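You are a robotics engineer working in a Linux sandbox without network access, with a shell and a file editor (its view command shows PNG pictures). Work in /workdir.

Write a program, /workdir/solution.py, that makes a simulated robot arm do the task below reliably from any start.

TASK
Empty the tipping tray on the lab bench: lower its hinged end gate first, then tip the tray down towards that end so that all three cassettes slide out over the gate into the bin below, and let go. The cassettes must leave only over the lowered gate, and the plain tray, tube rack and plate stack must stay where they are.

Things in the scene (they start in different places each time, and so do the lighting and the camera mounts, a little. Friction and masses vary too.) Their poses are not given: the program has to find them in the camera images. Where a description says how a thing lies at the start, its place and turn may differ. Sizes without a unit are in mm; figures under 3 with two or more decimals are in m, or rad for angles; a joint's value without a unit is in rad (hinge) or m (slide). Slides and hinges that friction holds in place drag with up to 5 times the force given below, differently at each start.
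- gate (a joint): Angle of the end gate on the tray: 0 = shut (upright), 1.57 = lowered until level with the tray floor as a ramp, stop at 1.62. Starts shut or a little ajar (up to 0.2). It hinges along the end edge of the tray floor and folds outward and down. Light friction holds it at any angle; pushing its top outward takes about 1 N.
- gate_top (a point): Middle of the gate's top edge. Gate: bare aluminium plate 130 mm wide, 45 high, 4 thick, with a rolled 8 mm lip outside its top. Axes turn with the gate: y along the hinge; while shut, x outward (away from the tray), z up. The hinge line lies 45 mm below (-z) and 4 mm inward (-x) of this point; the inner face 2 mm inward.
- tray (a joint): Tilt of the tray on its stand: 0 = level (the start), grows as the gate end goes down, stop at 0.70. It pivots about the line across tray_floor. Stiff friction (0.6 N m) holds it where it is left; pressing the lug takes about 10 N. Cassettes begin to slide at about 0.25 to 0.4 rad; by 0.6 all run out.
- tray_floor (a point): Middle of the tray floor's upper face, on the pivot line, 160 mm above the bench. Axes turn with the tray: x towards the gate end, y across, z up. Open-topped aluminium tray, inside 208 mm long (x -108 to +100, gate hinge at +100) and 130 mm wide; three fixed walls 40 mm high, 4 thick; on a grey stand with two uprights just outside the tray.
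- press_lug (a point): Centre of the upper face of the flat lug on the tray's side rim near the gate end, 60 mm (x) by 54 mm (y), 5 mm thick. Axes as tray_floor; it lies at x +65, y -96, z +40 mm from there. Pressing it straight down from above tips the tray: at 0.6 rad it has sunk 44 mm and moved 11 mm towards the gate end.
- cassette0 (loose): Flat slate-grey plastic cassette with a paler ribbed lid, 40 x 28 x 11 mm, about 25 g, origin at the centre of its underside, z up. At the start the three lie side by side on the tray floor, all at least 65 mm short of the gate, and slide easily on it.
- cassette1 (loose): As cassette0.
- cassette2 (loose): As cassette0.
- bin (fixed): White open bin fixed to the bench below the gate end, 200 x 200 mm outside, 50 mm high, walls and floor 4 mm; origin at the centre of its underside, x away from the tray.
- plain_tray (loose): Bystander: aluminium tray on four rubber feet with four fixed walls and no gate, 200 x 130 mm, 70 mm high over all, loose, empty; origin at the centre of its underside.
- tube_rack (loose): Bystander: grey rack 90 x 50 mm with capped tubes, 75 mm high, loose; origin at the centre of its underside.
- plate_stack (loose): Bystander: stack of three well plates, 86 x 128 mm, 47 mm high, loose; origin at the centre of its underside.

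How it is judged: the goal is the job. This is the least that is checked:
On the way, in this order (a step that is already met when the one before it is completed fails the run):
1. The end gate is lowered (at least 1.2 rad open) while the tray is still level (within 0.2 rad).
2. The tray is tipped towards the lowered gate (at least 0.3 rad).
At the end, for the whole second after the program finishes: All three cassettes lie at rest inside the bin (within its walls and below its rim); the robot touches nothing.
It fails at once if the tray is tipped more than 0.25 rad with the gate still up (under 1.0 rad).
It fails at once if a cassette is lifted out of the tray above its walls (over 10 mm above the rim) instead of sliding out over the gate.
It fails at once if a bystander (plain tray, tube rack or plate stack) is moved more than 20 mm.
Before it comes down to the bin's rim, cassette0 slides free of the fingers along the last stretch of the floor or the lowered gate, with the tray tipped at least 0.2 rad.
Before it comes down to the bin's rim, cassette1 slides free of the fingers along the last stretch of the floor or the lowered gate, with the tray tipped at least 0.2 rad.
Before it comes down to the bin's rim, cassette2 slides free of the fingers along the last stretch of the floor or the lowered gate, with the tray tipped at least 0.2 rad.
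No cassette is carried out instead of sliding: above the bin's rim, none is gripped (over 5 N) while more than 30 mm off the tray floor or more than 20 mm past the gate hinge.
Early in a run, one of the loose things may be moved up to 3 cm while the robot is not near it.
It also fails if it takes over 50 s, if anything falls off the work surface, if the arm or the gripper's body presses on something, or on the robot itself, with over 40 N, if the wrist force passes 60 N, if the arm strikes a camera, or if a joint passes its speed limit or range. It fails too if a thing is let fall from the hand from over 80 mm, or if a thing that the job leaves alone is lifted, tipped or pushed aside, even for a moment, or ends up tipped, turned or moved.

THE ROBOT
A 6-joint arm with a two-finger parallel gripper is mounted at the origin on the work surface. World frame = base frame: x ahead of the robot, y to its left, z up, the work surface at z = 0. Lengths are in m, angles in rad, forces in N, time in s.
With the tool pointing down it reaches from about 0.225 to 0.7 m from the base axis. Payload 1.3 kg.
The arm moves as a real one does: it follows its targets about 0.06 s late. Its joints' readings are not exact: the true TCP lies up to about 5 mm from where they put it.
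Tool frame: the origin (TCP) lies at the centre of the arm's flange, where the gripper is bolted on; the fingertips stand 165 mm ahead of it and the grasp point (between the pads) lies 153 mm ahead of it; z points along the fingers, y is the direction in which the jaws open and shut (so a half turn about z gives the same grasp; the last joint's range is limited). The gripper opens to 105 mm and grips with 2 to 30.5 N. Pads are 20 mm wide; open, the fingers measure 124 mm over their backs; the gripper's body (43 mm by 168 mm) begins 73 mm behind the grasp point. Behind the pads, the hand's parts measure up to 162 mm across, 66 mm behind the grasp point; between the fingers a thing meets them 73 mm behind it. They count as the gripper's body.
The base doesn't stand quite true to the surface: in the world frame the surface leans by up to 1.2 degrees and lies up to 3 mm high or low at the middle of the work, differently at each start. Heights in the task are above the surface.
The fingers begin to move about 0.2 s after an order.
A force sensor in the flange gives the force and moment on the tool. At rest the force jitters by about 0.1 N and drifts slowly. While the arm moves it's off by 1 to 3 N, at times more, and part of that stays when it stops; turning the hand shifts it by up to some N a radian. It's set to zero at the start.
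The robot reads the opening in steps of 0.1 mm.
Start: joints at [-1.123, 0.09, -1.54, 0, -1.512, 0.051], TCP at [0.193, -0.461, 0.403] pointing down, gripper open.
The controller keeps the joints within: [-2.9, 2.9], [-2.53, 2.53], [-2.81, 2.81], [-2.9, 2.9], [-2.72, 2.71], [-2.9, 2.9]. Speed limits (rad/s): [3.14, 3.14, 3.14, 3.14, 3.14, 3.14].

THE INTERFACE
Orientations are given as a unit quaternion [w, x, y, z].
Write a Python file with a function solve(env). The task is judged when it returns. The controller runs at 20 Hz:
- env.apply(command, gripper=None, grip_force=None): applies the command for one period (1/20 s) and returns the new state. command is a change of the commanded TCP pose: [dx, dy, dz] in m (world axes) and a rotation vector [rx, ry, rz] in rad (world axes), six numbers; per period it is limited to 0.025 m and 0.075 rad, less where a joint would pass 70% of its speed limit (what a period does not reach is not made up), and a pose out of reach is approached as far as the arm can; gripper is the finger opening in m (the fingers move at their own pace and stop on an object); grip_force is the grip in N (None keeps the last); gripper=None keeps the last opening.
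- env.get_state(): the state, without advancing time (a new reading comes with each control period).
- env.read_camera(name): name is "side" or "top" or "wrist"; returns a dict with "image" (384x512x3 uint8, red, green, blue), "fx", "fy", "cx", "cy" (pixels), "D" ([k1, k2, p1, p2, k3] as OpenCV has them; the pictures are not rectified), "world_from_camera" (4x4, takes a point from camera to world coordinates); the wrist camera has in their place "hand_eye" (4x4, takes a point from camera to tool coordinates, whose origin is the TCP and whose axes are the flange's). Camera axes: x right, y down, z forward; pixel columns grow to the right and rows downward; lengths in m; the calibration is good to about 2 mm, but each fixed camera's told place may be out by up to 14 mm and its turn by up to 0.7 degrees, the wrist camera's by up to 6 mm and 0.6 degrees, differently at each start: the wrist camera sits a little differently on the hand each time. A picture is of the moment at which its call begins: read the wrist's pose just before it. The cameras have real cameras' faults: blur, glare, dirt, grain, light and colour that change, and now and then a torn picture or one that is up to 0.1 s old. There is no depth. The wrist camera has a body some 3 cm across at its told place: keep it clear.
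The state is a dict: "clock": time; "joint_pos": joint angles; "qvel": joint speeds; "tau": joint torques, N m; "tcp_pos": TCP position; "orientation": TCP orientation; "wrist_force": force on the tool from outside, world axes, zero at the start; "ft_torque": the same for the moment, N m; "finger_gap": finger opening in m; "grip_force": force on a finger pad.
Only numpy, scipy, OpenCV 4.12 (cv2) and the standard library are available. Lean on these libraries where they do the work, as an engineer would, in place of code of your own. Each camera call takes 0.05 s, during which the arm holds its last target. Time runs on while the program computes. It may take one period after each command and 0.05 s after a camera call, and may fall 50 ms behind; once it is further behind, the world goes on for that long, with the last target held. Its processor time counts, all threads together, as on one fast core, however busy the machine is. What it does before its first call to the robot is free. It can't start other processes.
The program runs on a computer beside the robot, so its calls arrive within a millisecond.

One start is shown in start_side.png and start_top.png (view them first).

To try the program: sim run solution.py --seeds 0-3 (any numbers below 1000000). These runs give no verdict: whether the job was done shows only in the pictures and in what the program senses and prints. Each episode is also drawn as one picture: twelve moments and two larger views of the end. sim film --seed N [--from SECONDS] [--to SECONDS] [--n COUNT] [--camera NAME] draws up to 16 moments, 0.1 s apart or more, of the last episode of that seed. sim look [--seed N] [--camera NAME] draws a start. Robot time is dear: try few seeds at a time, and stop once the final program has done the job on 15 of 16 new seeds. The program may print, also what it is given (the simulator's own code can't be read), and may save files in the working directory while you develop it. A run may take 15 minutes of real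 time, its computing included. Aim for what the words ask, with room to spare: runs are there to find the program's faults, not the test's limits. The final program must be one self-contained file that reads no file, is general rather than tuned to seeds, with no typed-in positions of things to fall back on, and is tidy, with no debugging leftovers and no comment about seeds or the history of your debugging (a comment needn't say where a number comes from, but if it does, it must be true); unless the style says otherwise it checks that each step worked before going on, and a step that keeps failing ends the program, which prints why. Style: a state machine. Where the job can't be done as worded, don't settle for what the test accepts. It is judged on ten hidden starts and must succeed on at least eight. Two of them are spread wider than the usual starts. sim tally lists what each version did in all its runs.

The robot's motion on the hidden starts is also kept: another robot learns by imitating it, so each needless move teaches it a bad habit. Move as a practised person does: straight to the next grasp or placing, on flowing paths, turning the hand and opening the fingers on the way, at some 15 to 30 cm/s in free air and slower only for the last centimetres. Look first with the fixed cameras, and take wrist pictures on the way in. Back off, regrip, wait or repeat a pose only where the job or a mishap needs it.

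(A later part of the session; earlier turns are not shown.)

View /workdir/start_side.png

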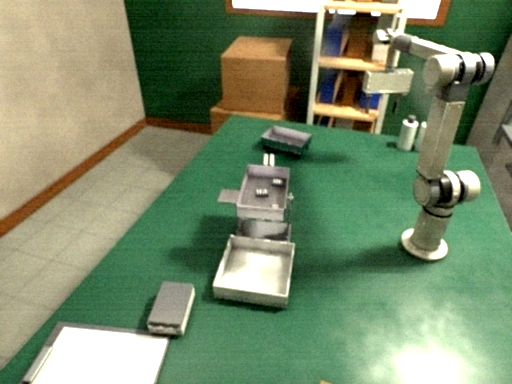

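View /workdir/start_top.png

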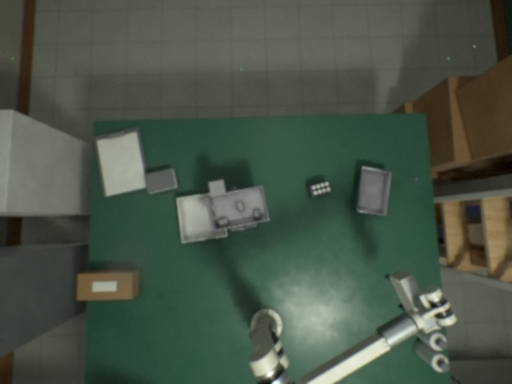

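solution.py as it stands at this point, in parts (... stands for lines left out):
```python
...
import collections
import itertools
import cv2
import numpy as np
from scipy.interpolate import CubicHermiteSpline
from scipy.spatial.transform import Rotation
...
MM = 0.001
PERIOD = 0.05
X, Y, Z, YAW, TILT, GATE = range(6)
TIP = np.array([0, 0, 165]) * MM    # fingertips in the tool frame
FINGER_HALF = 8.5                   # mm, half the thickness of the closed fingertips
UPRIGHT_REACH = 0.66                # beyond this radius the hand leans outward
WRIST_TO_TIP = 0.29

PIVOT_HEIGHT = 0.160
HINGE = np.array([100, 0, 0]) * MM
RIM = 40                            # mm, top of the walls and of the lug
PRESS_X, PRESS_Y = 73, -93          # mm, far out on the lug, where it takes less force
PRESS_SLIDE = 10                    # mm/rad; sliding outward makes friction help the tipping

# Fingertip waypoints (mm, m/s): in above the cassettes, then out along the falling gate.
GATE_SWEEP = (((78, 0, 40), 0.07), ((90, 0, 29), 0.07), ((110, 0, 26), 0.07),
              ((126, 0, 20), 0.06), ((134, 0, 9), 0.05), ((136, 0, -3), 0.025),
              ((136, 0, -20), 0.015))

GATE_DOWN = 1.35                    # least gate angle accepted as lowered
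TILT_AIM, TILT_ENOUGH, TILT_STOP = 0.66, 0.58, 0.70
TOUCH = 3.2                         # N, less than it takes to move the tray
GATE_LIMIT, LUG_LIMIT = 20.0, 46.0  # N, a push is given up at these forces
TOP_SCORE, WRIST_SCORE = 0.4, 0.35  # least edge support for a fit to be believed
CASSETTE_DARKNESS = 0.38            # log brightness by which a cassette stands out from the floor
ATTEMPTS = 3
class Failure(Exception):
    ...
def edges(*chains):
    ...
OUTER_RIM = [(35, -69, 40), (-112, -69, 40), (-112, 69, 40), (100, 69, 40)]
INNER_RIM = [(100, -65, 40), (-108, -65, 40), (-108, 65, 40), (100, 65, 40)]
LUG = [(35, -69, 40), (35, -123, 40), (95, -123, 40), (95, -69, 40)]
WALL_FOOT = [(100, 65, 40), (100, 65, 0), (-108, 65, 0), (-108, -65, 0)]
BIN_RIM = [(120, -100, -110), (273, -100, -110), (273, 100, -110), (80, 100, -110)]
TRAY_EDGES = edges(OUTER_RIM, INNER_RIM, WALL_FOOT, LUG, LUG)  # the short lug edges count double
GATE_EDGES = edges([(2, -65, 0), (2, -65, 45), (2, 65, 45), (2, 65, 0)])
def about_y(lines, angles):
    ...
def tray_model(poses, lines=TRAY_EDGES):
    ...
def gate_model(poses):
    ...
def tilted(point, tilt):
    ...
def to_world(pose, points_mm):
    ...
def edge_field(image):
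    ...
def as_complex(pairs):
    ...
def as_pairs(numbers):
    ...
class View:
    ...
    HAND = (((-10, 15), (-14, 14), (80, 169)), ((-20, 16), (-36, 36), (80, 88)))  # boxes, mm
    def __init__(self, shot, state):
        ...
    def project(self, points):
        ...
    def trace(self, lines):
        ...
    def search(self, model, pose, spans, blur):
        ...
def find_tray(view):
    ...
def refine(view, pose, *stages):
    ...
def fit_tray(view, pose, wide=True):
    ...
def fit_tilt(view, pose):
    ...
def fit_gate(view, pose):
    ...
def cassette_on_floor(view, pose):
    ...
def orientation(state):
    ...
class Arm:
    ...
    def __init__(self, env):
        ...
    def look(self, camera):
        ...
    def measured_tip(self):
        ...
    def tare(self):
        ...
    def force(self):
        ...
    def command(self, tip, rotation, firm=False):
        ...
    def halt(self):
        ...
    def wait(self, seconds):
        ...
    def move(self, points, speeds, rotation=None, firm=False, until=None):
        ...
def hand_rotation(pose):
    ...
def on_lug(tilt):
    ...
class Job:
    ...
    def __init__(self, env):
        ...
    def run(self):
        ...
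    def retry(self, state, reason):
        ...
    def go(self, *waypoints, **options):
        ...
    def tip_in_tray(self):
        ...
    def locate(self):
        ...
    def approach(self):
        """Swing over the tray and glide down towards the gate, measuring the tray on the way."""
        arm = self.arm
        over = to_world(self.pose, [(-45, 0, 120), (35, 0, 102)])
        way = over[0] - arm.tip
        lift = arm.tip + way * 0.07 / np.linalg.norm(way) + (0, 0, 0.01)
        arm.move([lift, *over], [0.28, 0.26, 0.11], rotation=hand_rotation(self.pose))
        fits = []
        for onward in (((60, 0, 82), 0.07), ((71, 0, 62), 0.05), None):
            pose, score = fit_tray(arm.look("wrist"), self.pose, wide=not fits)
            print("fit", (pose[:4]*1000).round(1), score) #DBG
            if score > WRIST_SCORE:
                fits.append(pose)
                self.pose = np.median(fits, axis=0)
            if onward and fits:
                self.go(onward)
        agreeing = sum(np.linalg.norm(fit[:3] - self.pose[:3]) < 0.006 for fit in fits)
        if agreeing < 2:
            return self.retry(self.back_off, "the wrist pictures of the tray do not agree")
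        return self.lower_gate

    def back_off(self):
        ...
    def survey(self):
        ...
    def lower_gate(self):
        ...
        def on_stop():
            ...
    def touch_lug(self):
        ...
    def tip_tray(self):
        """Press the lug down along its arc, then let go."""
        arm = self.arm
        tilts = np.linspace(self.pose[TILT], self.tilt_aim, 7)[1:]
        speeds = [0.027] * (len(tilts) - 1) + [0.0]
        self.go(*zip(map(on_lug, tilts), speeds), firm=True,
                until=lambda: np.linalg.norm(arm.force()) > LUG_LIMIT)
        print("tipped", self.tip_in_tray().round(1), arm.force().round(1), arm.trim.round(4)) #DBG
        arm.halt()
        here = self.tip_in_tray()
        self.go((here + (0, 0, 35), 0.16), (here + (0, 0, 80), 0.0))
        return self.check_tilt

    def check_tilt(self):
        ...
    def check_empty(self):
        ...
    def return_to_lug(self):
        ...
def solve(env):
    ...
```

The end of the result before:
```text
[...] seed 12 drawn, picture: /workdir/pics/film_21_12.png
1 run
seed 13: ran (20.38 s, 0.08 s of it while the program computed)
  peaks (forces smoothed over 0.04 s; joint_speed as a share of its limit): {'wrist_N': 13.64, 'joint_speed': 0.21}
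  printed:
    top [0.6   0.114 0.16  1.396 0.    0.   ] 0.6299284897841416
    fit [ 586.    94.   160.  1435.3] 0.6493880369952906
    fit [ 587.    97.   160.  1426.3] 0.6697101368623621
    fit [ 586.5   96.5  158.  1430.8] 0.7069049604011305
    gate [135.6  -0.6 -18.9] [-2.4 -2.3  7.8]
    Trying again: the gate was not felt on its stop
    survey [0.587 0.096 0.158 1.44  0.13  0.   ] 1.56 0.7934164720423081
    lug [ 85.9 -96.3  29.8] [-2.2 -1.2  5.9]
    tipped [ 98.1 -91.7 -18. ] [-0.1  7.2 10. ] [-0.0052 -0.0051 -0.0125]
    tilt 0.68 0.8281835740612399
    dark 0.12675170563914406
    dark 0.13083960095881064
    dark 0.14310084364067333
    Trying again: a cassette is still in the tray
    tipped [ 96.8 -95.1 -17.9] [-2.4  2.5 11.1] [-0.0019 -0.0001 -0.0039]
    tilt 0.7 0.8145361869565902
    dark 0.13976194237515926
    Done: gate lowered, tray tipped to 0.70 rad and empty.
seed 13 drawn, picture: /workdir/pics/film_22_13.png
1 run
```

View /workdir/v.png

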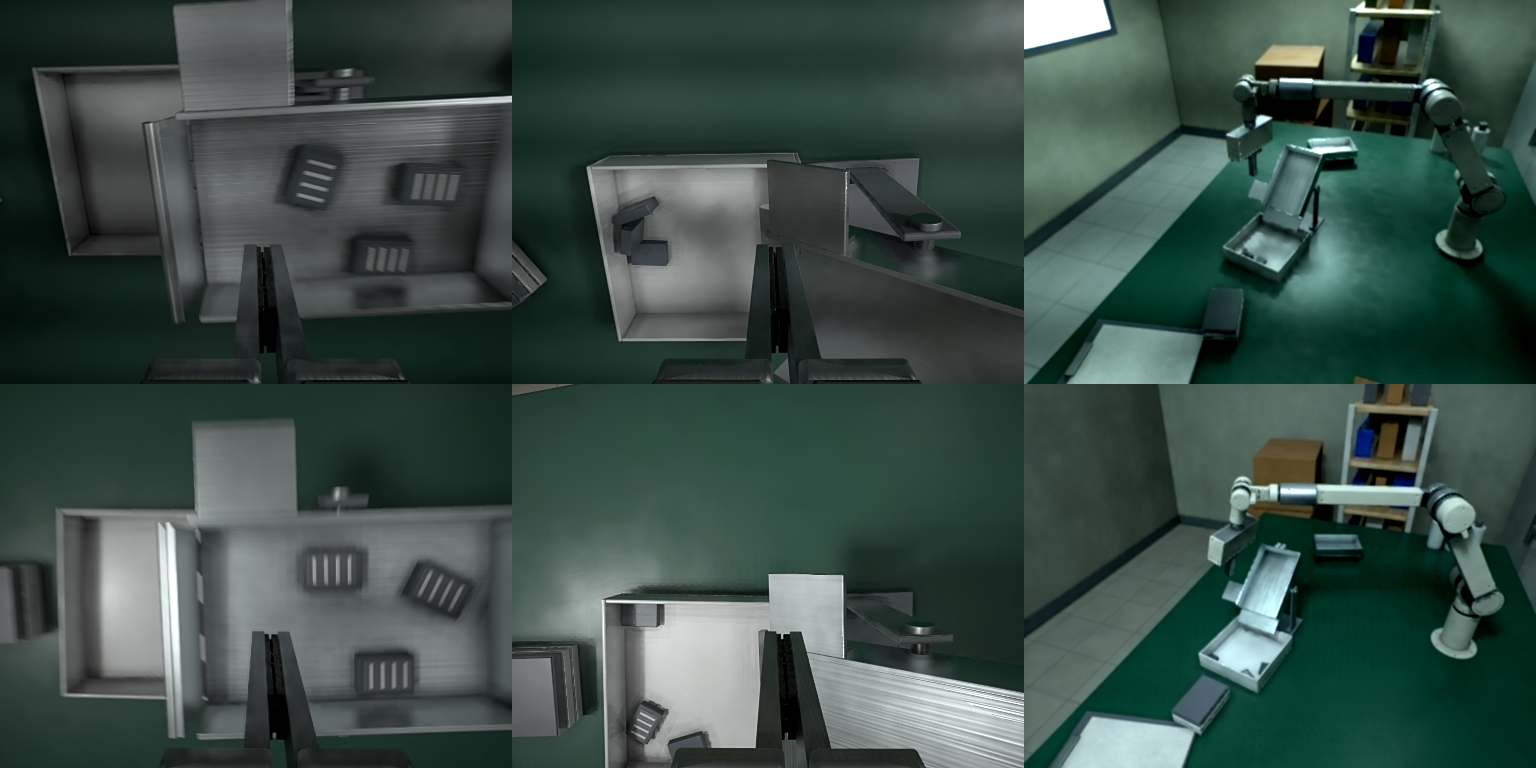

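```bash
cd /workdir; sed -i '/#DBG/d' solution.py; python3 - <<'E'
s=open('solution.py').read()
s=s.replace('''        tilts = np.linspace(self.pose[TILT], self.tilt_aim, 7)[1:]
        speeds = [0.027] * (len(tilts) - 1) + [0.0]
        self.go(*zip(map(on_lug, tilts), speeds), firm=True,''','''        tilts = np.linspace(self.pose[TILT], self.tilt_aim, len(PRESS_SPEEDS) + 1)[1:]
        self.go(*zip(map(on_lug, tilts), PRESS_SPEEDS), firm=True,''')
s=s.replace('''friction help the tipping
''','''friction help the tipping
PRESS_SPEEDS = (0.035, 0.025, 0.019, 0.019, 0.024, 0.0)  # m/s; gentle while the cassettes slide
''')
s=s.replace('''            if onward and fits:
                self.go(onward)
''','''            if onward and fits:
                self.go(onward)
            elif onward:
                arm.wait(0.15)
''')
open('solution.py','w').write(s)
E
cat solution.py; awk 'length>100' solution.py; sim run solution.py --seeds 100-103
```

```text
"""Empty the tipping tray: fold its gate down, then press its lug until the cassettes slide out.

Both moves are made with the tips of the closed fingers. The top camera finds the tray roughly;
wrist pictures refine its pose on the way in and check each step.

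A tray pose is [x, y, z, yaw, tilt, gate]: the middle of the pivot line in the world, the heading
of the gate end, and the two hinge angles. Points given in mm are in the level tray's frame.
"""
import collections
import itertools

import cv2
import numpy as np
from scipy.interpolate import CubicHermiteSpline
from scipy.spatial.transform import Rotation

cv2.setNumThreads(1)

MM = 0.001
PERIOD = 0.05
X, Y, Z, YAW, TILT, GATE = range(6)

TIP = np.array([0, 0, 165]) * MM    # fingertips in the tool frame
FINGER_HALF = 8.5                   # mm, half the thickness of the closed fingertips
UPRIGHT_REACH = 0.66                # beyond this radius the hand leans outward
WRIST_TO_TIP = 0.29

PIVOT_HEIGHT = 0.160
HINGE = np.array([100, 0, 0]) * MM
RIM = 40                            # mm, top of the walls and of the lug
PRESS_X, PRESS_Y = 73, -93          # mm, far out on the lug, where it takes less force
PRESS_SLIDE = 10                    # mm/rad; sliding outward makes friction help the tipping
PRESS_SPEEDS = (0.035, 0.025, 0.019, 0.019, 0.024, 0.0)  # m/s; gentle while the cassettes slide

# Fingertip waypoints (mm, m/s): in above the cassettes, then out along the falling gate.
GATE_SWEEP = (((78, 0, 40), 0.07), ((90, 0, 29), 0.07), ((110, 0, 26), 0.07),
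              ((126, 0, 20), 0.06), ((134, 0, 9), 0.05), ((136, 0, -3), 0.025),
              ((136, 0, -20), 0.015))

GATE_DOWN = 1.35                    # least gate angle accepted as lowered
TILT_AIM, TILT_ENOUGH, TILT_STOP = 0.66, 0.58, 0.70
TOUCH = 3.2                         # N, less than it takes to move the tray
GATE_LIMIT, LUG_LIMIT = 20.0, 46.0  # N, a push is given up at these forces
TOP_SCORE, WRIST_SCORE = 0.4, 0.35  # least edge support for a fit to be believed
CASSETTE_DARKNESS = 0.38            # log brightness by which a cassette stands out from the floor
ATTEMPTS = 3


class Failure(Exception):
    """A step of the job cannot be completed."""


# ---------------------------------------------------------------- model of the tray

def edges(*chains):
    """Polylines in mm as an array of line segments in m."""
    return np.array([pair for chain in chains for pair in itertools.pairwise(chain)]) * MM


OUTER_RIM = [(35, -69, 40), (-112, -69, 40), (-112, 69, 40), (100, 69, 40)]
INNER_RIM = [(100, -65, 40), (-108, -65, 40), (-108, 65, 40), (100, 65, 40)]
LUG = [(35, -69, 40), (35, -123, 40), (95, -123, 40), (95, -69, 40)]
WALL_FOOT = [(100, 65, 40), (100, 65, 0), (-108, 65, 0), (-108, -65, 0)]
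BIN_RIM = [(120, -100, -110), (273, -100, -110), (273, 100, -110), (80, 100, -110)]
TRAY_EDGES = edges(OUTER_RIM, INNER_RIM, WALL_FOOT, LUG, LUG)  # the short lug edges count double
GATE_EDGES = edges([(2, -65, 0), (2, -65, 45), (2, 65, 45), (2, 65, 0)])


def about_y(lines, angles):
    """The segments turned about the y axis, once for each angle."""
    c, s = np.cos(angles)[..., None, None], np.sin(angles)[..., None, None]
    x, y, z = np.moveaxis(lines, -1, 0)
    return np.stack(np.broadcast_arrays(c * x + s * z, y, c * z - s * x), -1)


def tray_model(poses, lines=TRAY_EDGES):
    """Segments fixed to the tray, in the world, once for each pose."""
    x, y, z = np.moveaxis(about_y(lines, poses[..., TILT]), -1, 0)
    p = poses[..., None, None, :]
    c, s = np.cos(p[..., YAW]), np.sin(p[..., YAW])
    return np.stack([c * x - s * y + p[..., X], s * x + c * y + p[..., Y], z + p[..., Z]], -1)


def gate_model(poses):
    return tray_model(poses, HINGE + about_y(GATE_EDGES, poses[..., GATE]))


def tilted(point, tilt):
    return Rotation.from_euler("y", tilt).apply(point)


def to_world(pose, points_mm):
    return pose[:3] + Rotation.from_euler("z", pose[YAW]).apply(np.asarray(points_mm) * MM)


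# ---------------------------------------------------------------- vision

def edge_field(image):
    """Edge strength (0 to 1) and doubled edge direction as a complex number for each pixel."""
    smooth = cv2.GaussianBlur(cv2.log(image.astype(np.float32) + 15), (0, 0), 1.0)
    gx, gy = cv2.Sobel(smooth, -1, 1, 0), cv2.Sobel(smooth, -1, 0, 1)
    xx, yy, xy = (cv2.transform(g, np.ones((1, 3))) for g in (gx * gx, gy * gy, gx * gy))
    energy = xx + yy
    return (yy - xx - 2j * xy) / (energy + max(12 * np.median(energy[::4, ::4]), 0.15))


def as_complex(pairs):
    return np.ascontiguousarray(pairs).view(np.complex64)[..., 0]


def as_pairs(numbers):
    return np.ascontiguousarray(numbers, np.complex64)[..., None].view(np.float32)


class View:
    """One undistorted picture and the pose of the camera that took it."""

    HAND = (((-10, 15), (-14, 14), (80, 169)), ((-20, 16), (-36, 36), (80, 88)))  # boxes, mm

    def __init__(self, shot, state):
        self.K = np.array([[shot["fx"], 0, shot["cx"]], [0, shot["fy"], shot["cy"]], [0, 0, 1]])
        self.image = cv2.undistort(shot["image"], self.K, np.asarray(shot["D"]))
        self.clear = np.ones(self.image.shape[:2], np.uint8)
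        if "hand_eye" in shot:
            tool = np.eye(4)
            tool[:3, :3] = orientation(state).as_matrix()
            tool[:3, 3] = state["tcp_pos"]
            self.camera = tool @ shot["hand_eye"]
            for box in self.HAND:
                corners = np.array(list(itertools.product(*box))) * MM
                outline = self.project(corners @ tool[:3, :3].T + tool[:3, 3])
                cv2.fillConvexPoly(self.clear, cv2.convexHull(outline.astype(np.int32)), 0)
        else:
            self.camera = shot["world_from_camera"]
        self.field = as_pairs(edge_field(self.image) * self.clear)

    def project(self, points):
        p = (points.reshape(-1, 3) - self.camera[:3, 3]) @ (self.camera[:3, :3] @ self.K.T)
        return (p[:, :2] / p[:, 2:]).astype(np.float32).reshape(*points.shape[:-1], 2)

    def trace(self, lines):
        """Pixels along each set of world segments, and the doubled direction at each of them."""
        lengths = np.linalg.norm(lines[0, :, 1] - lines[0, :, 0], axis=1)
        counts = np.ceil(lengths / 0.015).astype(int)
        line = np.repeat(np.arange(len(counts)), counts)
        along = np.concatenate([(np.arange(n) + 0.5) / n for n in counts]).astype(np.float32)
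        ends = as_complex(self.project(lines))
        run = ends[..., 1] - ends[..., 0]
        pixels = as_pairs(ends[:, line, 0] + run[:, line] * along)
        return pixels, (run / (run.conj() + 1e-6))[:, line]

    def search(self, model, pose, spans, blur):
        """Try a grid of poses around `pose`, given as spans = {axis: (reach, steps)}.

        Returns the best one and how well the picture's edges follow the model there (1 at best).
        """
        axes = [[value] for value in pose]
        for axis, (reach, steps) in spans.items():
            axes[axis] = pose[axis] + np.linspace(-reach, reach, steps)
        poses = np.stack(np.meshgrid(*axes), -1).reshape(-1, len(pose))
        field = cv2.GaussianBlur(self.field, (0, 0), blur)
        pixels, directions = self.trace(model(poses))
        found = as_complex(cv2.remap(field, pixels, None, cv2.INTER_LINEAR))
        support = (found * directions.conj()).real.sum(1)
        best = support.argmax()
        in_sight = cv2.remap(self.clear, pixels[[best]], None, cv2.INTER_NEAREST).sum()
        return poses[best], support[best] / max(in_sight, 0.2 * pixels.shape[1])


def find_tray(view):
    """Slide the outline of tray and bin over the reachable bench, at every heading."""
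    step, pad = 0.006, 55
    xs = np.arange(0.15 - pad * step, 0.80 + pad * step, step)
    ys = np.arange(-0.60 - pad * step, 0.60 + pad * step, step)
    gx, gy = np.meshgrid(xs, ys)
    rows, cols = len(ys) - 2 * pad, len(xs) - 2 * pad
    layers = []
    for lines in (edges(OUTER_RIM, LUG), edges(BIN_RIM)):
        plane = np.dstack([gx, gy, np.full_like(gx, PIVOT_HEIGHT + lines[0, 0, Z])])
        plan = cv2.remap(view.image, view.project(plane), None, cv2.INTER_LINEAR,
                         borderMode=cv2.BORDER_REPLICATE)
        layers.append((edge_field(plan), lines[..., X] + 1j * lines[..., Y]))

    best_pose, best_score = None, -np.inf
    for yaw in np.radians(np.arange(-180, 180, 4)):
        total, samples = np.zeros((rows, cols), np.float32), 0
        for field, lines in layers:
            for a, b in lines * np.exp(1j * yaw):
                response = (field * np.complex64(np.conj(b - a) / (b - a))).real
                count = int(abs(b - a) / 0.015)
                for point in (a + (b - a) * (np.arange(count) + 0.5) / count) / step:
                    i, j = pad + round(point.imag), pad + round(point.real)
                    total += response[i:i + rows, j:j + cols]
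                samples += count
        _, peak, _, (j, i) = cv2.minMaxLoc(total)
        if peak / samples > best_score:
            best_score = peak / samples
            best_pose = np.array([xs[pad + j], ys[pad + i], PIVOT_HEIGHT, yaw, 0, 0])
    return best_pose, best_score


def refine(view, pose, *stages):
    """Fit the tray's edges coarse to fine; each stage is (spans, blur in pixels)."""
    for spans, blur in stages:
        pose, score = view.search(tray_model, pose, spans, blur)
    return pose, score


def fit_tray(view, pose, wide=True):
    """Fit the place and heading of the tray to a wrist picture."""
    shift, turn = ((0.033, 23), (0.06, 5)) if wide else ((0.009, 7), (0.015, 3))
    return refine(view, pose,
                  ({X: shift, Y: shift, YAW: turn}, 5),
                  ({X: (0.006, 7), Y: (0.006, 7), Z: (0.009, 7), YAW: (0.03, 5)}, 2),
                  ({X: (0.002, 5), Y: (0.002, 5), Z: (0.003, 7), YAW: (0.012, 5)}, 1))


def fit_tilt(view, pose):
    """Fit the tilt of the tray to a wrist picture, with some play in its place."""
    return refine(view, np.r_[pose[:TILT], TILT_STOP / 2, pose[GATE]],
                  ({X: (0.003, 3), Y: (0.003, 3), Z: (0.006, 5), TILT: (0.38, 39)}, 2),
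                  ({X: (0.002, 5), Y: (0.002, 5), Z: (0.003, 5), YAW: (0.012, 3),
                    TILT: (0.03, 7)}, 1))


def fit_gate(view, pose):
    """The gate's angle in a wrist picture, and its edge support."""
    pose, score = view.search(gate_model, np.r_[pose[:GATE], 0.82], {GATE: (0.82, 42)}, 1.5)
    return pose[GATE], score


def cassette_on_floor(view, pose):
    """Whether a fixed camera shows a cassette on the plain floor of the tray or its gate."""
    pose, _ = refine(view, pose,
                     ({X: (0.03, 13), Y: (0.03, 13), Z: (0.01, 3)}, 1.5),
                     ({X: (0.004, 5), Y: (0.004, 5), Z: (0.004, 5)}, 0.7))
    x, y = np.meshgrid(np.arange(-92, 136, 2.5), np.arange(-55, 56, 2.5))
    floor = tray_model(pose, np.dstack([x, y, np.zeros_like(x)]) * MM)
    plan = cv2.remap(view.image, view.project(floor), None, cv2.INTER_LINEAR)

    # Leave out the strip that the nearer side wall hides.
    axes = Rotation.from_euler("ZY", pose[[YAW, TILT]])
    _, across, up = axes.inv().apply(view.camera[:3, 3] - pose[:3])
    in_sight = np.abs(y + RIM * across / up) < 56

    # Shadows and the hinge make long bands; a cassette is a dark spot both along and across.
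    grey = cv2.GaussianBlur(cv2.cvtColor(plan, cv2.COLOR_RGB2GRAY), (0, 0), 1.2)
    shade = np.log(np.where(in_sight, grey, np.median(grey)) + 15.0)
    darkness = np.minimum(*(cv2.morphologyEx(shade, cv2.MORPH_BLACKHAT, np.ones(shape, np.uint8))
                            for shape in ((1, 21), (21, 1))))
    return darkness[x > -78].max() > CASSETTE_DARKNESS


# ---------------------------------------------------------------- motion

def orientation(state):
    return Rotation.from_quat(state["orientation"], scalar_first=True)


class Arm:
    """Moves the closed fingertips along smooth paths; a path hands its speed on to the next."""

    def __init__(self, env):
        self.env = env
        self.state = env.get_state()
        self.rotation = orientation(self.state)
        self.tcp = np.array(self.state["tcp_pos"])  # as last commanded
        self.tip = self.measured_tip()              # as planned
        self.velocity = np.zeros(3)
        self.trim = np.zeros(3)                     # makes up for the arm's give under load
        self.recent_forces = collections.deque([self.state["wrist_force"]], maxlen=4)
        self.force_zero = np.zeros(3)

    def look(self, camera):
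        state = self.env.get_state()
        return View(self.env.read_camera(camera), state)

    def measured_tip(self):
        return self.state["tcp_pos"] + orientation(self.state).apply(TIP)

    def tare(self):
        self.force_zero = np.mean(self.recent_forces, axis=0)

    def force(self):
        return self.state["wrist_force"] - self.force_zero

    def command(self, tip, rotation, firm=False):
        tcp = tip + self.trim - rotation.apply(TIP)
        turn = (rotation * self.rotation.inv()).as_rotvec()
        self.state = self.env.apply(np.r_[tcp - self.tcp, turn], gripper=0.0)
        self.recent_forces.append(self.state["wrist_force"])
        # The arm runs about one period late, so it should now be at the previous planned point.
        self.trim += 0.2 * (self.tip - self.measured_tip() if firm else -self.trim)
        self.tcp, self.tip, self.rotation = tcp, tip, rotation

    def halt(self):
        """Let the next path start from rest."""
        self.velocity = np.zeros(3)

    def wait(self, seconds):
        self.halt()
        for _ in range(round(seconds / PERIOD)):
            self.command(self.tip, self.rotation)

    def move(self, points, speeds, rotation=None, firm=False, until=None):
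        """Pass through the points at the given speeds; a firm move keeps to its path under load.

        Returns whether the move was ended by the condition `until`.
        """
        knots = np.vstack([self.tip, points])
        chords = np.diff(knots, axis=0)
        lengths = np.maximum(np.linalg.norm(chords, axis=1), 1e-6)
        headings = chords / lengths[:, None]
        headings[:-1] += headings[1:]
        headings /= np.maximum(np.linalg.norm(headings, axis=1), 1e-6)[:, None]
        velocities = np.vstack([self.velocity, headings * np.asarray(speeds)[:, None]])
        pace = np.linalg.norm(velocities, axis=1)
        times = np.r_[0, np.cumsum(lengths / np.maximum((pace[:-1] + pace[1:]) / 2, 0.01))]
        path = CubicHermiteSpline(times, knots, velocities)

        start = self.rotation
        turn = np.zeros(3) if rotation is None else (rotation * start.inv()).as_rotvec()
        for u in np.linspace(0, 1, max(round(times[-1] / PERIOD), 1) + 1)[1:]:
            eased = u * u * (3 - 2 * u)
            self.command(path(u * times[-1]), Rotation.from_rotvec(turn * eased) * start, firm)
            self.velocity = path(u * times[-1], 1)
            if until is not None and until():
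                return True
        return False


def hand_rotation(pose):
    """Fingers down, jaws along the tray, camera on the side away from the base."""
    lug = to_world(pose, (PRESS_X, PRESS_Y, RIM))[:2]
    heading = pose[YAW] - np.pi / 2
    if lug @ (np.cos(heading), np.sin(heading)) < 0:
        heading += np.pi
    lean = np.arcsin(np.clip((np.linalg.norm(lug) - UPRIGHT_REACH) / WRIST_TO_TIP, 0, 0.45))
    return Rotation.from_euler("ZYX", [heading, -lean, np.pi])


def on_lug(tilt):
    """Fingertip position, mm, at which the tips' rear edge is on the lug of a tilted tray."""
    return tilted((PRESS_X + PRESS_SLIDE * tilt, PRESS_Y, RIM), tilt) + (FINGER_HALF, 0, 0)


# ---------------------------------------------------------------- the job

class Job:
    """State machine: each state is a method that returns the next one."""

    def __init__(self, env):
        self.arm = Arm(env)
        self.pose = None
        self.tilt_aim = TILT_AIM
        self.setbacks = collections.Counter()

    def run(self):
        state = self.locate
        while state is not None:
            state = state()

    def retry(self, state, reason):
        self.setbacks[reason] += 1
        if self.setbacks[reason] >= ATTEMPTS:
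            raise Failure(reason)
        print(f"Trying again: {reason}")
        return state

    def go(self, *waypoints, **options):
        """Move through (position in mm in the tray's frame, speed in m/s) waypoints."""
        points, speeds = zip(*waypoints)
        return self.arm.move(to_world(self.pose, points), speeds, **options)

    def tip_in_tray(self):
        """The measured fingertip position in the tray's frame, mm."""
        offset = self.arm.measured_tip() - self.pose[:3]
        return Rotation.from_euler("z", -self.pose[YAW]).apply(offset) / MM

    def locate(self):
        """Find the tray with the top camera."""
        self.pose, score = find_tray(self.arm.look("top"))
        if score < TOP_SCORE:
            return self.retry(self.locate, "the top camera does not show the tipping tray")
        return self.approach

    def approach(self):
        """Swing over the tray and glide down towards the gate, measuring the tray on the way."""
        arm = self.arm
        over = to_world(self.pose, [(-45, 0, 120), (35, 0, 102)])
        way = over[0] - arm.tip
        lift = arm.tip + way * 0.07 / np.linalg.norm(way) + (0, 0, 0.01)
        arm.move([lift, *over], [0.28, 0.26, 0.11], rotation=hand_rotation(self.pose))
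        fits = []
        for onward in (((60, 0, 82), 0.07), ((71, 0, 62), 0.05), None):
            pose, score = fit_tray(arm.look("wrist"), self.pose, wide=not fits)
            if score > WRIST_SCORE:
                fits.append(pose)
                self.pose = np.median(fits, axis=0)
            if onward and fits:
                self.go(onward)
            elif onward:
                arm.wait(0.15)
        agreeing = sum(np.linalg.norm(fit[:3] - self.pose[:3]) < 0.006 for fit in fits)
        if agreeing < 2:
            return self.retry(self.back_off, "the wrist pictures of the tray do not agree")
        return self.lower_gate

    def back_off(self):
        """After a mishap: rise clear and come to rest where the whole tray is in view."""
        x, y, z = self.tip_in_tray()
        self.arm.halt()
        if z < 85:
            self.go(((x, y, max(z + 12, 65)), 0.12), ((40, 0, 105), 0.0))
        return self.survey

    def survey(self):
        """Measure tray and gate afresh in a still picture, and take up the job from there."""
        self.arm.wait(0.25)
        view = self.arm.look("wrist")
        pose, _ = fit_tray(view, np.r_[self.pose[:Z], PIVOT_HEIGHT, self.pose[YAW:]])
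        pose, score = fit_tilt(view, pose)
        if score < WRIST_SCORE:
            return self.retry(self.survey, "the wrist camera does not show the tray")
        self.pose = pose
        gate, score = fit_gate(view, pose)
        if gate > GATE_DOWN and score > WRIST_SCORE:
            self.go(((60, -40, 90), 0.14))
            return self.touch_lug
        self.go(((60, 0, 85), 0.10), ((71, 0, 62), 0.07))
        return self.lower_gate

    def lower_gate(self):
        """Dip in behind the gate and sweep it outward and down until it is felt on its stop."""
        arm, tilt = self.arm, self.pose[TILT]

        def on_stop():
            return tilted(self.tip_in_tray(), -tilt)[Z] < -3 and arm.force()[Z] > TOUCH

        arm.tare()
        self.go(*((tilted(point, tilt), speed) for point, speed in GATE_SWEEP), firm=True,
                until=lambda: on_stop() or np.linalg.norm(arm.force()) > GATE_LIMIT)
        arm.halt()
        if not on_stop():
            return self.retry(self.back_off, "the gate was not felt on its stop")
        self.go(((134, -4, 24), 0.16), ((115, -42, 60), 0.19))
        return self.touch_lug

    def touch_lug(self):
        """Come down on the lug; where it is met corrects the height of the pivot."""
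        arm, lug = self.arm, on_lug(self.pose[TILT])
        self.go((lug + (5, 8, 24), 0.10), (lug + (0, 0, 10), 0.04))
        arm.tare()
        if not self.go((lug - (0, 0, 20), 0.03), until=lambda: arm.force()[Z] > TOUCH):
            return self.retry(self.back_off, "the lug was not felt")
        self.pose[Z] += (self.tip_in_tray() - lug)[Z] * MM
        return self.tip_tray

    def tip_tray(self):
        """Press the lug down along its arc, then let go."""
        arm = self.arm
        tilts = np.linspace(self.pose[TILT], self.tilt_aim, len(PRESS_SPEEDS) + 1)[1:]
        self.go(*zip(map(on_lug, tilts), PRESS_SPEEDS), firm=True,
                until=lambda: np.linalg.norm(arm.force()) > LUG_LIMIT)
        arm.halt()
        here = self.tip_in_tray()
        self.go((here + (0, 0, 35), 0.16), (here + (0, 0, 80), 0.0))
        return self.check_tilt

    def check_tilt(self):
        """The wrist camera must show the tray steep enough for every cassette to run."""
        self.arm.wait(0.1)
        seen, score = fit_tilt(self.arm.look("wrist"), self.pose)
        if score < WRIST_SCORE:
            return self.retry(self.check_tilt, "the wrist camera does not show the tipped tray")
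        self.pose[TILT] = seen[TILT]
        if seen[TILT] < TILT_ENOUGH:
            return self.retry(self.return_to_lug, "the tray is not tipped far enough")
        return self.check_empty

    def check_empty(self):
        """The side camera must show a bare floor; a cassette on its way is given time to leave."""
        for _ in range(ATTEMPTS):
            if not cassette_on_floor(self.arm.look("side"), self.pose):
                print(f"Done: gate lowered, tray tipped to {self.pose[TILT]:.2f} rad and empty.")
                return None
            self.arm.wait(0.3)
        return self.retry(self.return_to_lug, "a cassette is still in the tray")

    def return_to_lug(self):
        """After a mishap: come down on the lug again, to press the tray as far as its stop."""
        self.tilt_aim = TILT_STOP + 0.02
        self.pose[TILT] = min(self.pose[TILT], TILT_AIM)
        lug = on_lug(self.pose[TILT])
        self.go((lug + (0, 0, 40), 0.12), (lug + (0, 0, 8), 0.03))
        self.arm.tare()
        return self.tip_tray


def solve(env):
    try:
        Job(env).run()
    except Failure as failure:
        print(f"Stopped: {failure}")
seed 100: ran (13.17 s, 0.12 s of it while the program computed)
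  peaks (forces smoothed over 0.04 s; joint_speed as a share of its limit): {'wrist_N': 13.66, 'joint_speed': 0.22}
  printed:
    Done: gate lowered, tray tipped to 0.65 rad and empty.
seed 101: ran (12.7 s, 0.1 s of it while the program computed)
  peaks (forces smoothed over 0.04 s; joint_speed as a share of its limit): {'wrist_N': 15.12, 'joint_speed': 0.22}
  printed:
    Done: gate lowered, tray tipped to 0.66 rad and empty.
seed 102: ran (12.84 s, 0.09 s of it while the program computed)
  peaks (forces smoothed over 0.04 s; joint_speed as a share of its limit): {'wrist_N': 12.69, 'joint_speed': 0.2}
  printed:
    Done: gate lowered, tray tipped to 0.71 rad and empty.
seed 103: ran (12.82 s, 0.12 s of it while the program computed)
  peaks (forces smoothed over 0.04 s; joint_speed as a share of its limit): {'wrist_N': 15.4, 'joint_speed': 0.25}
  printed:
    Done: gate lowered, tray tipped to 0.63 rad and empty.
seed 100 drawn, picture: /workdir/pics/film_26_100.png
seed 101 drawn, picture: /workdir/pics/film_26_101.png
seed 102 drawn, picture: /workdir/pics/film_26_102.png
seed 103 drawn, picture: /workdir/pics/film_26_103.png
4 run
```

View /workdir/pics/film_26_100.png

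```bash
cd /workdir; sim film --seed 101 --from 12.5 --to 12.6 --n 1 --camera wrist; sim film --seed 101 --from 3.6 --to 10.8 --n 16 --camera side
```

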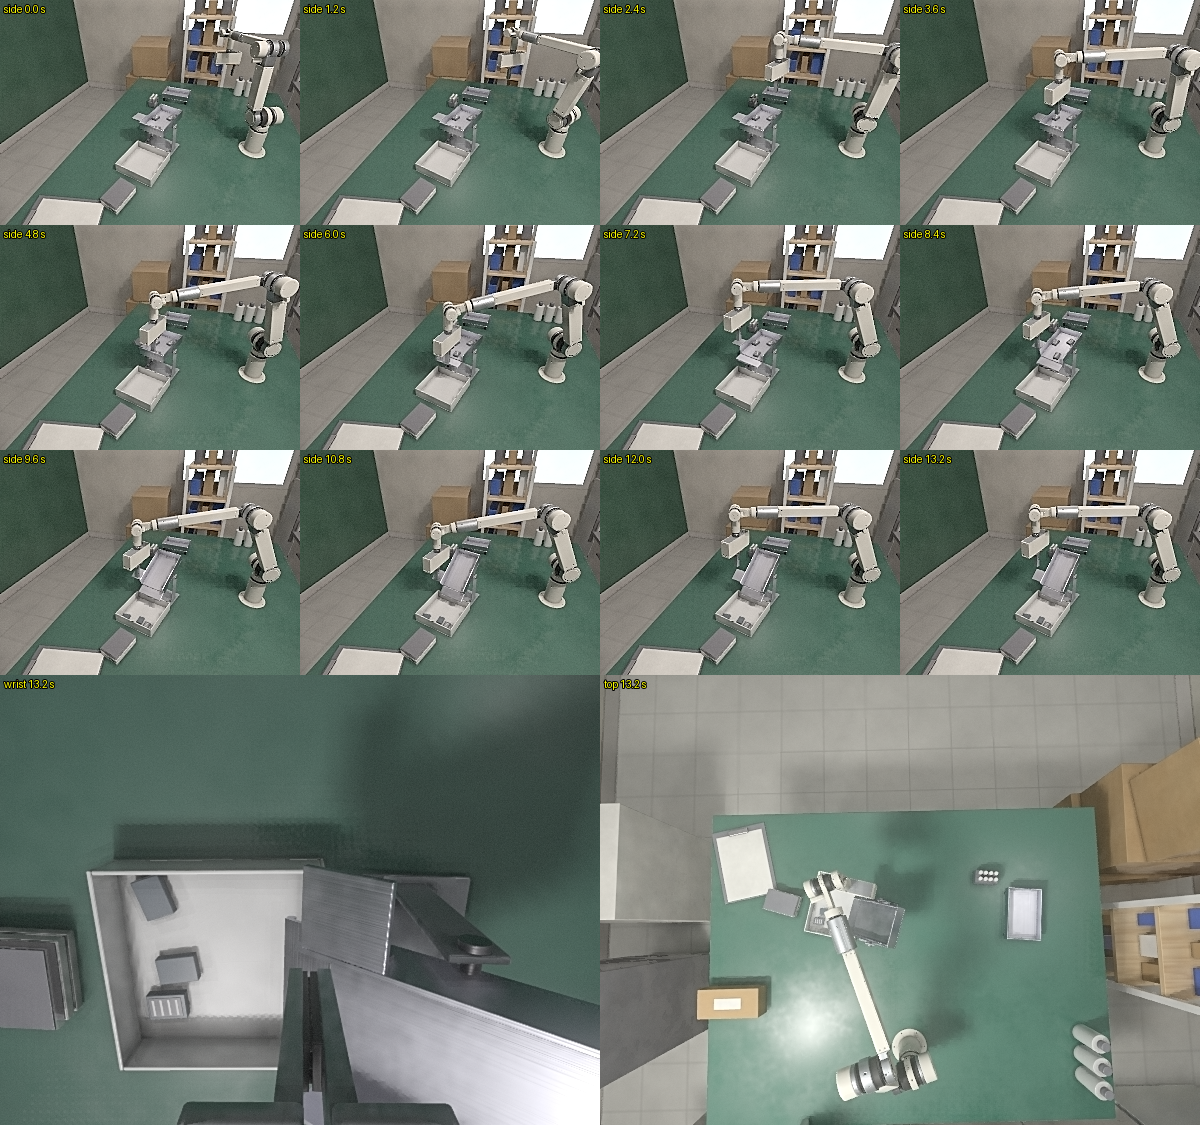

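```text
picture: /workdir/pics/part_0_101.png
picture: /workdir/pics/part_1_101.png
```

```bash
cd /workdir; python3 - <<'E'
s=open('solution.py').read()
s=s.replace('''wrist pictures refine its pose on the way in and check each step.
''','''wrist pictures refine its pose on the way in. The gate is checked by touch, the tilt with the
wrist camera and the emptied tray with the side camera.
''')
open('solution.py','w').write(s)
E
sim run solution.py --seeds 104-109 | grep -v drawn
cat > ends.py <<'E'
import sys,glob,cv2,numpy as np
o=[]
for s in range(int(sys.argv[1]),int(sys.argv[2])+1):
    im=cv2.imread(sorted(glob.glob(f'pics/film_*_{s}.png'))[-1])
    t=np.hstack([im[790:1125,30:400],cv2.resize(im[520:675,980:1130],(324,335))]);cv2.putText(t,str(s),(5,20),0,.7,(0,255,255),2);o.append(t)
o+=[o[0]*0]*(-len(o)%3)
cv2.imwrite('v.png',np.vstack([np.hstack(o[i:i+3]) for i in range(0,len(o),3)]))
E
python3 ends.py 101 109
```

View /workdir/v.png

```text
seed 104: ran (13.06 s, 0.11 s of it while the program computed)
  peaks (forces smoothed over 0.04 s; joint_speed as a share of its limit): {'wrist_N': 13.54, 'joint_speed': 0.22}
  printed:
    Done: gate lowered, tray tipped to 0.62 rad and empty.
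seed 105: ran (12.68 s, 0.08 s of it while the program computed)
  peaks (forces smoothed over 0.04 s; joint_speed as a share of its limit): {'wrist_N': 16.11, 'joint_speed': 0.21}
  printed:
    Done: gate lowered, tray tipped to 0.70 rad and empty.
seed 106: ran (12.72 s, 0.07 s of it while the program computed)
  peaks (forces smoothed over 0.04 s; joint_speed as a share of its limit): {'wrist_N': 14.57, 'joint_speed': 0.23}
  printed:
    Done: gate lowered, tray tipped to 0.63 rad and empty.
seed 107: ran (12.6 s)
  peaks (forces smoothed over 0.04 s; joint_speed as a share of its limit): {'wrist_N': 16.63, 'joint_speed': 0.21}
  printed:
    Done: gate lowered, tray tipped to 0.66 rad and empty.
seed 108: ran (12.38 s, 0.08 s of it while the program computed)
  peaks (forces smoothed over 0.04 s; joint_speed as a share of its limit): {'wrist_N': 15.78, 'joint_speed': 0.2}
  printed:
    Done: gate lowered, tray tipped to 0.72 rad and empty.
seed 109: ran (12.9 s)
  peaks (forces smoothed over 0.04 s; joint_speed as a share of its limit): {'wrist_N': 15.26, 'joint_speed': 0.21}
  printed:
    Done: gate lowered, tray tipped to 0.71 rad and empty.
6 run
```

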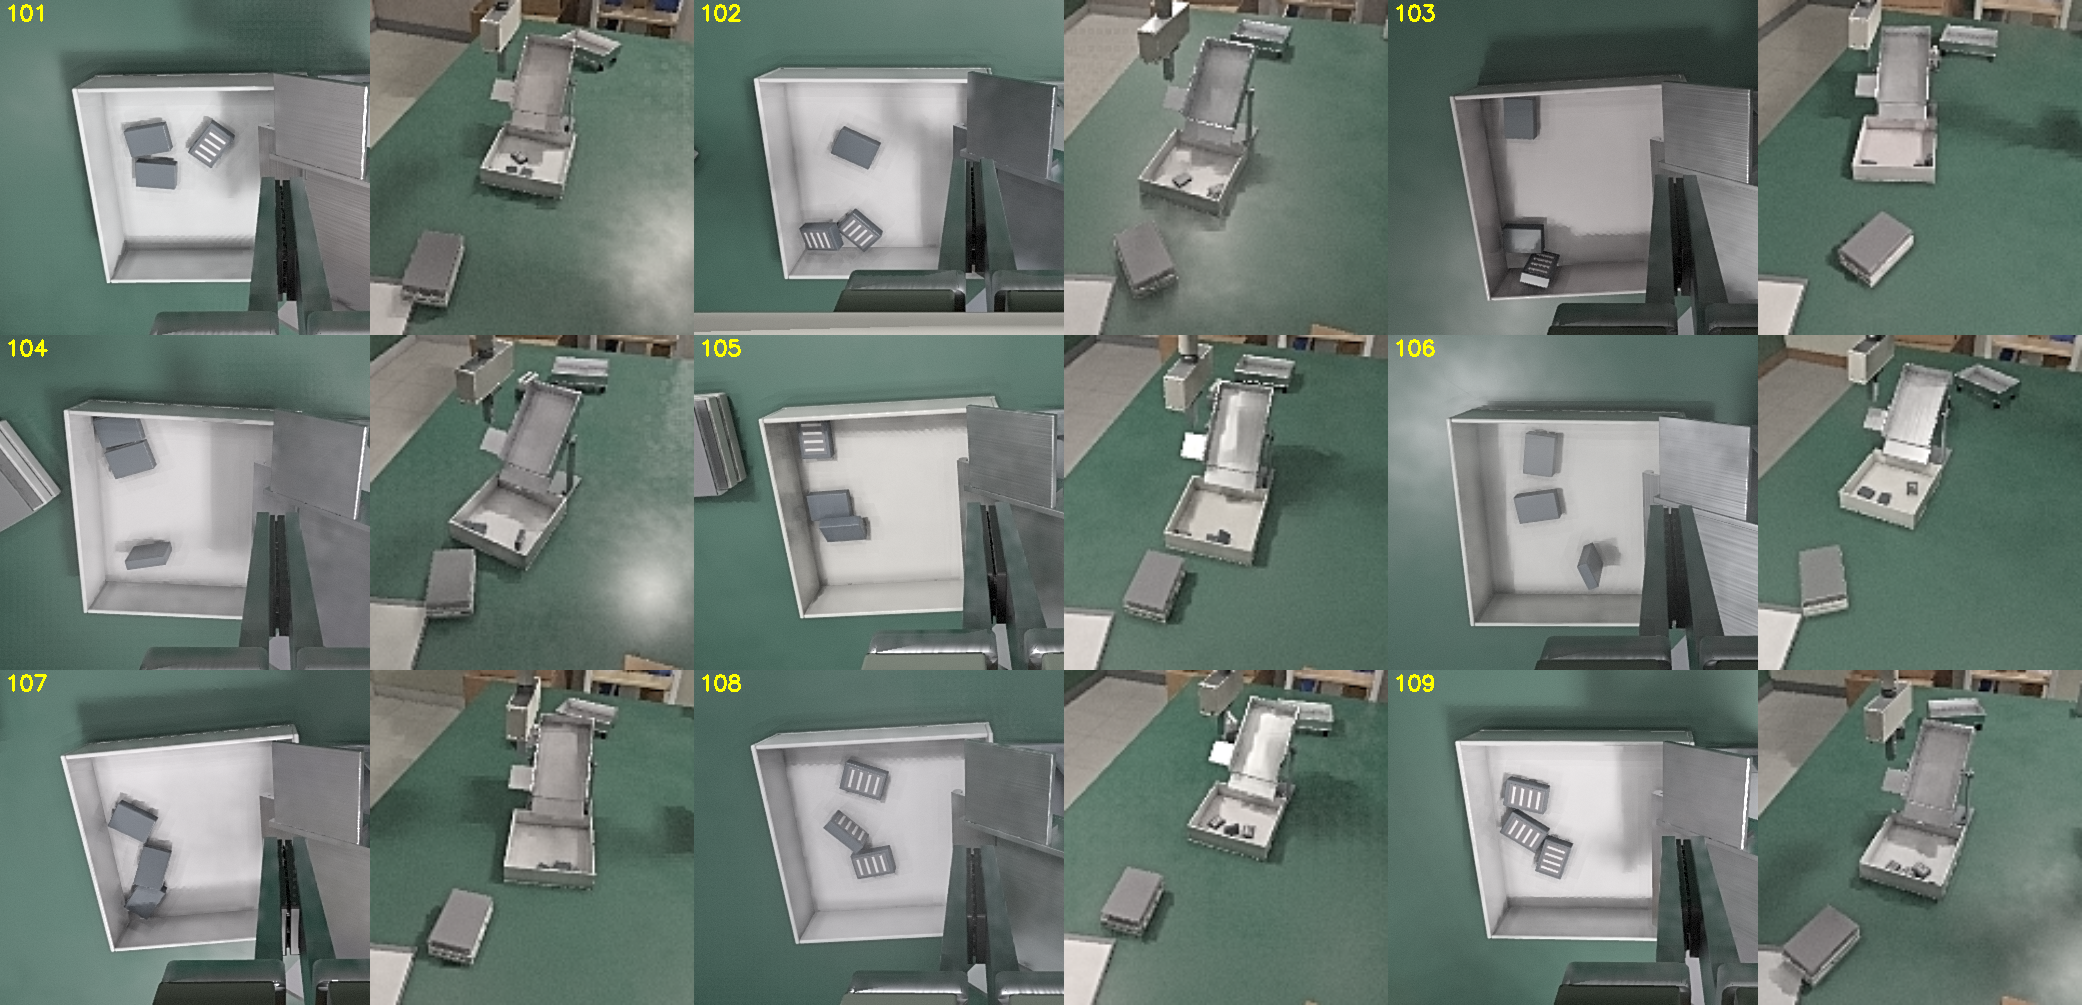

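```bash
cd /workdir; sim run solution.py --seeds 110-115 | grep -v drawn; python3 ends.py 110 115; sim tally
```

View /workdir/v.png

```text
seed 110: ran (12.74 s, 0.09 s of it while the program computed)
  peaks (forces smoothed over 0.04 s; joint_speed as a share of its limit): {'wrist_N': 15.46, 'joint_speed': 0.21}
  printed:
    Done: gate lowered, tray tipped to 0.66 rad and empty.
seed 111: ran (12.55 s, 0.1 s of it while the program computed)
  peaks (forces smoothed over 0.04 s; joint_speed as a share of its limit): {'wrist_N': 15.13, 'joint_speed': 0.25}
  printed:
    Done: gate lowered, tray tipped to 0.67 rad and empty.
seed 112: ran (12.66 s, 0.11 s of it while the program computed)
  peaks (forces smoothed over 0.04 s; joint_speed as a share of its limit): {'wrist_N': 14.22, 'joint_speed': 0.2}
  printed:
    Done: gate lowered, tray tipped to 0.69 rad and empty.
seed 113: ran (12.08 s, 0.13 s of it while the program computed)
  peaks (forces smoothed over 0.04 s; joint_speed as a share of its limit): {'wrist_N': 15.22, 'joint_speed': 0.21}
  printed:
    Done: gate lowered, tray tipped to 0.64 rad and empty.
seed 114: ran (12.47 s, 0.07 s of it while the program computed)
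  peaks (forces smoothed over 0.04 s; joint_speed as a share of its limit): {'wrist_N': 17.27, 'joint_speed': 0.2}
  printed:
    Done: gate lowered, tray tipped to 0.68 rad and empty.
seed 115: ran (12.74 s, 0.09 s of it while the program computed)
  peaks (forces smoothed over 0.04 s; joint_speed as a share of its limit): {'wrist_N': 15.14, 'joint_speed': 0.26}
  printed:
    Done: gate lowered, tray tipped to 0.68 rad and empty.
6 run
version 1, cap.py: 2 runs, on seeds 0-1; peak wrist force 0 N, highest fall 0 mm, largest shift of a thing to be left alone 0 mm
version 2, exp.py: 4 runs, on seeds 8-11; peak wrist force 2 N, highest fall 0 mm, largest shift of a thing to be left alone 0 mm
version 3, dev.py: 2 runs, on seeds 0-1; peak wrist force 13 N, highest fall 60 mm, largest shift of a thing to be left alone 0 mm
version 4, dev.py: 4 runs, on seeds 2-5; peak wrist force 19 N, highest fall 63 mm, largest shift of a thing to be left alone 0 mm
version 5, dev.py: 6 runs, on seeds 6-11; peak wrist force 17 N, highest fall 58 mm, largest shift of a thing to be left alone 0 mm
version 6, dev.py: 1 runs, on seeds 12; peak wrist force 1 N, highest fall 0 mm, largest shift of a thing to be left alone 0 mm
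version 7, dev.py: 1 runs, on seeds 13; peak wrist force 10 N, highest fall 0 mm, largest shift of a thing to be left alone 0 mm
version 8, dev.py: 1 runs, on seeds 12; peak wrist force 13 N, highest fall 58 mm, largest shift of a thing to be left alone 0 mm
version 9, dev.py: 1 runs, on seeds 13; peak wrist force 14 N, highest fall 44 mm, largest shift of a thing to be left alone 0 mm
version 10, solution.py: 4 runs, on seeds 100-103; peak wrist force 15 N, highest fall 66 mm, largest shift of a thing to be left alone 0 mm
version 11, solution.py as it stands: 12 runs, on seeds 104-115; peak wrist force 17 N, highest fall 66 mm, largest shift of a thing to be left alone 0 mm
```

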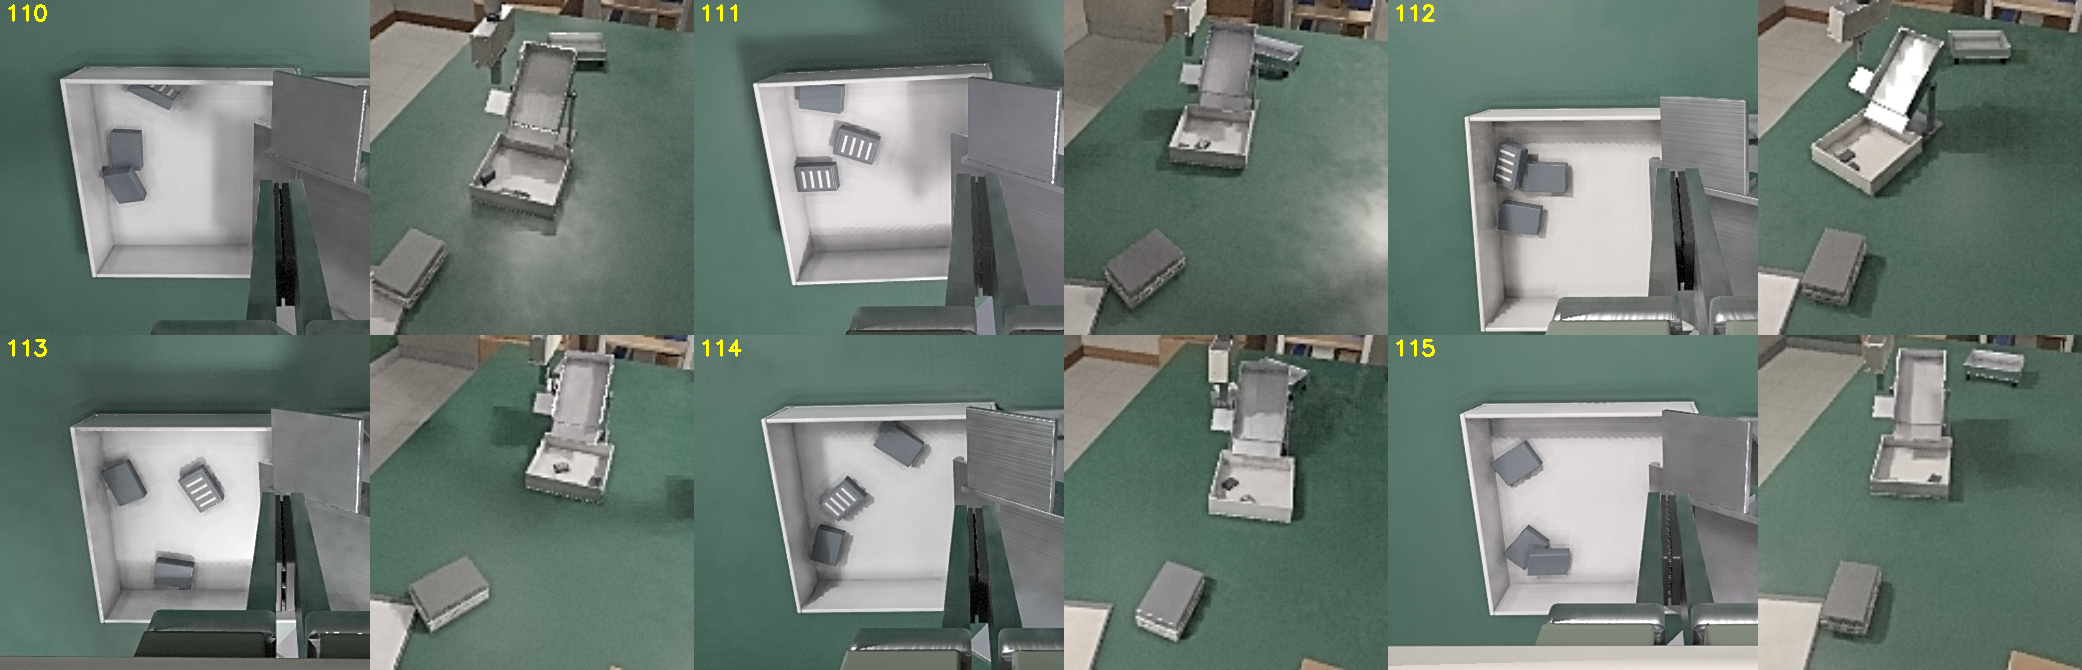

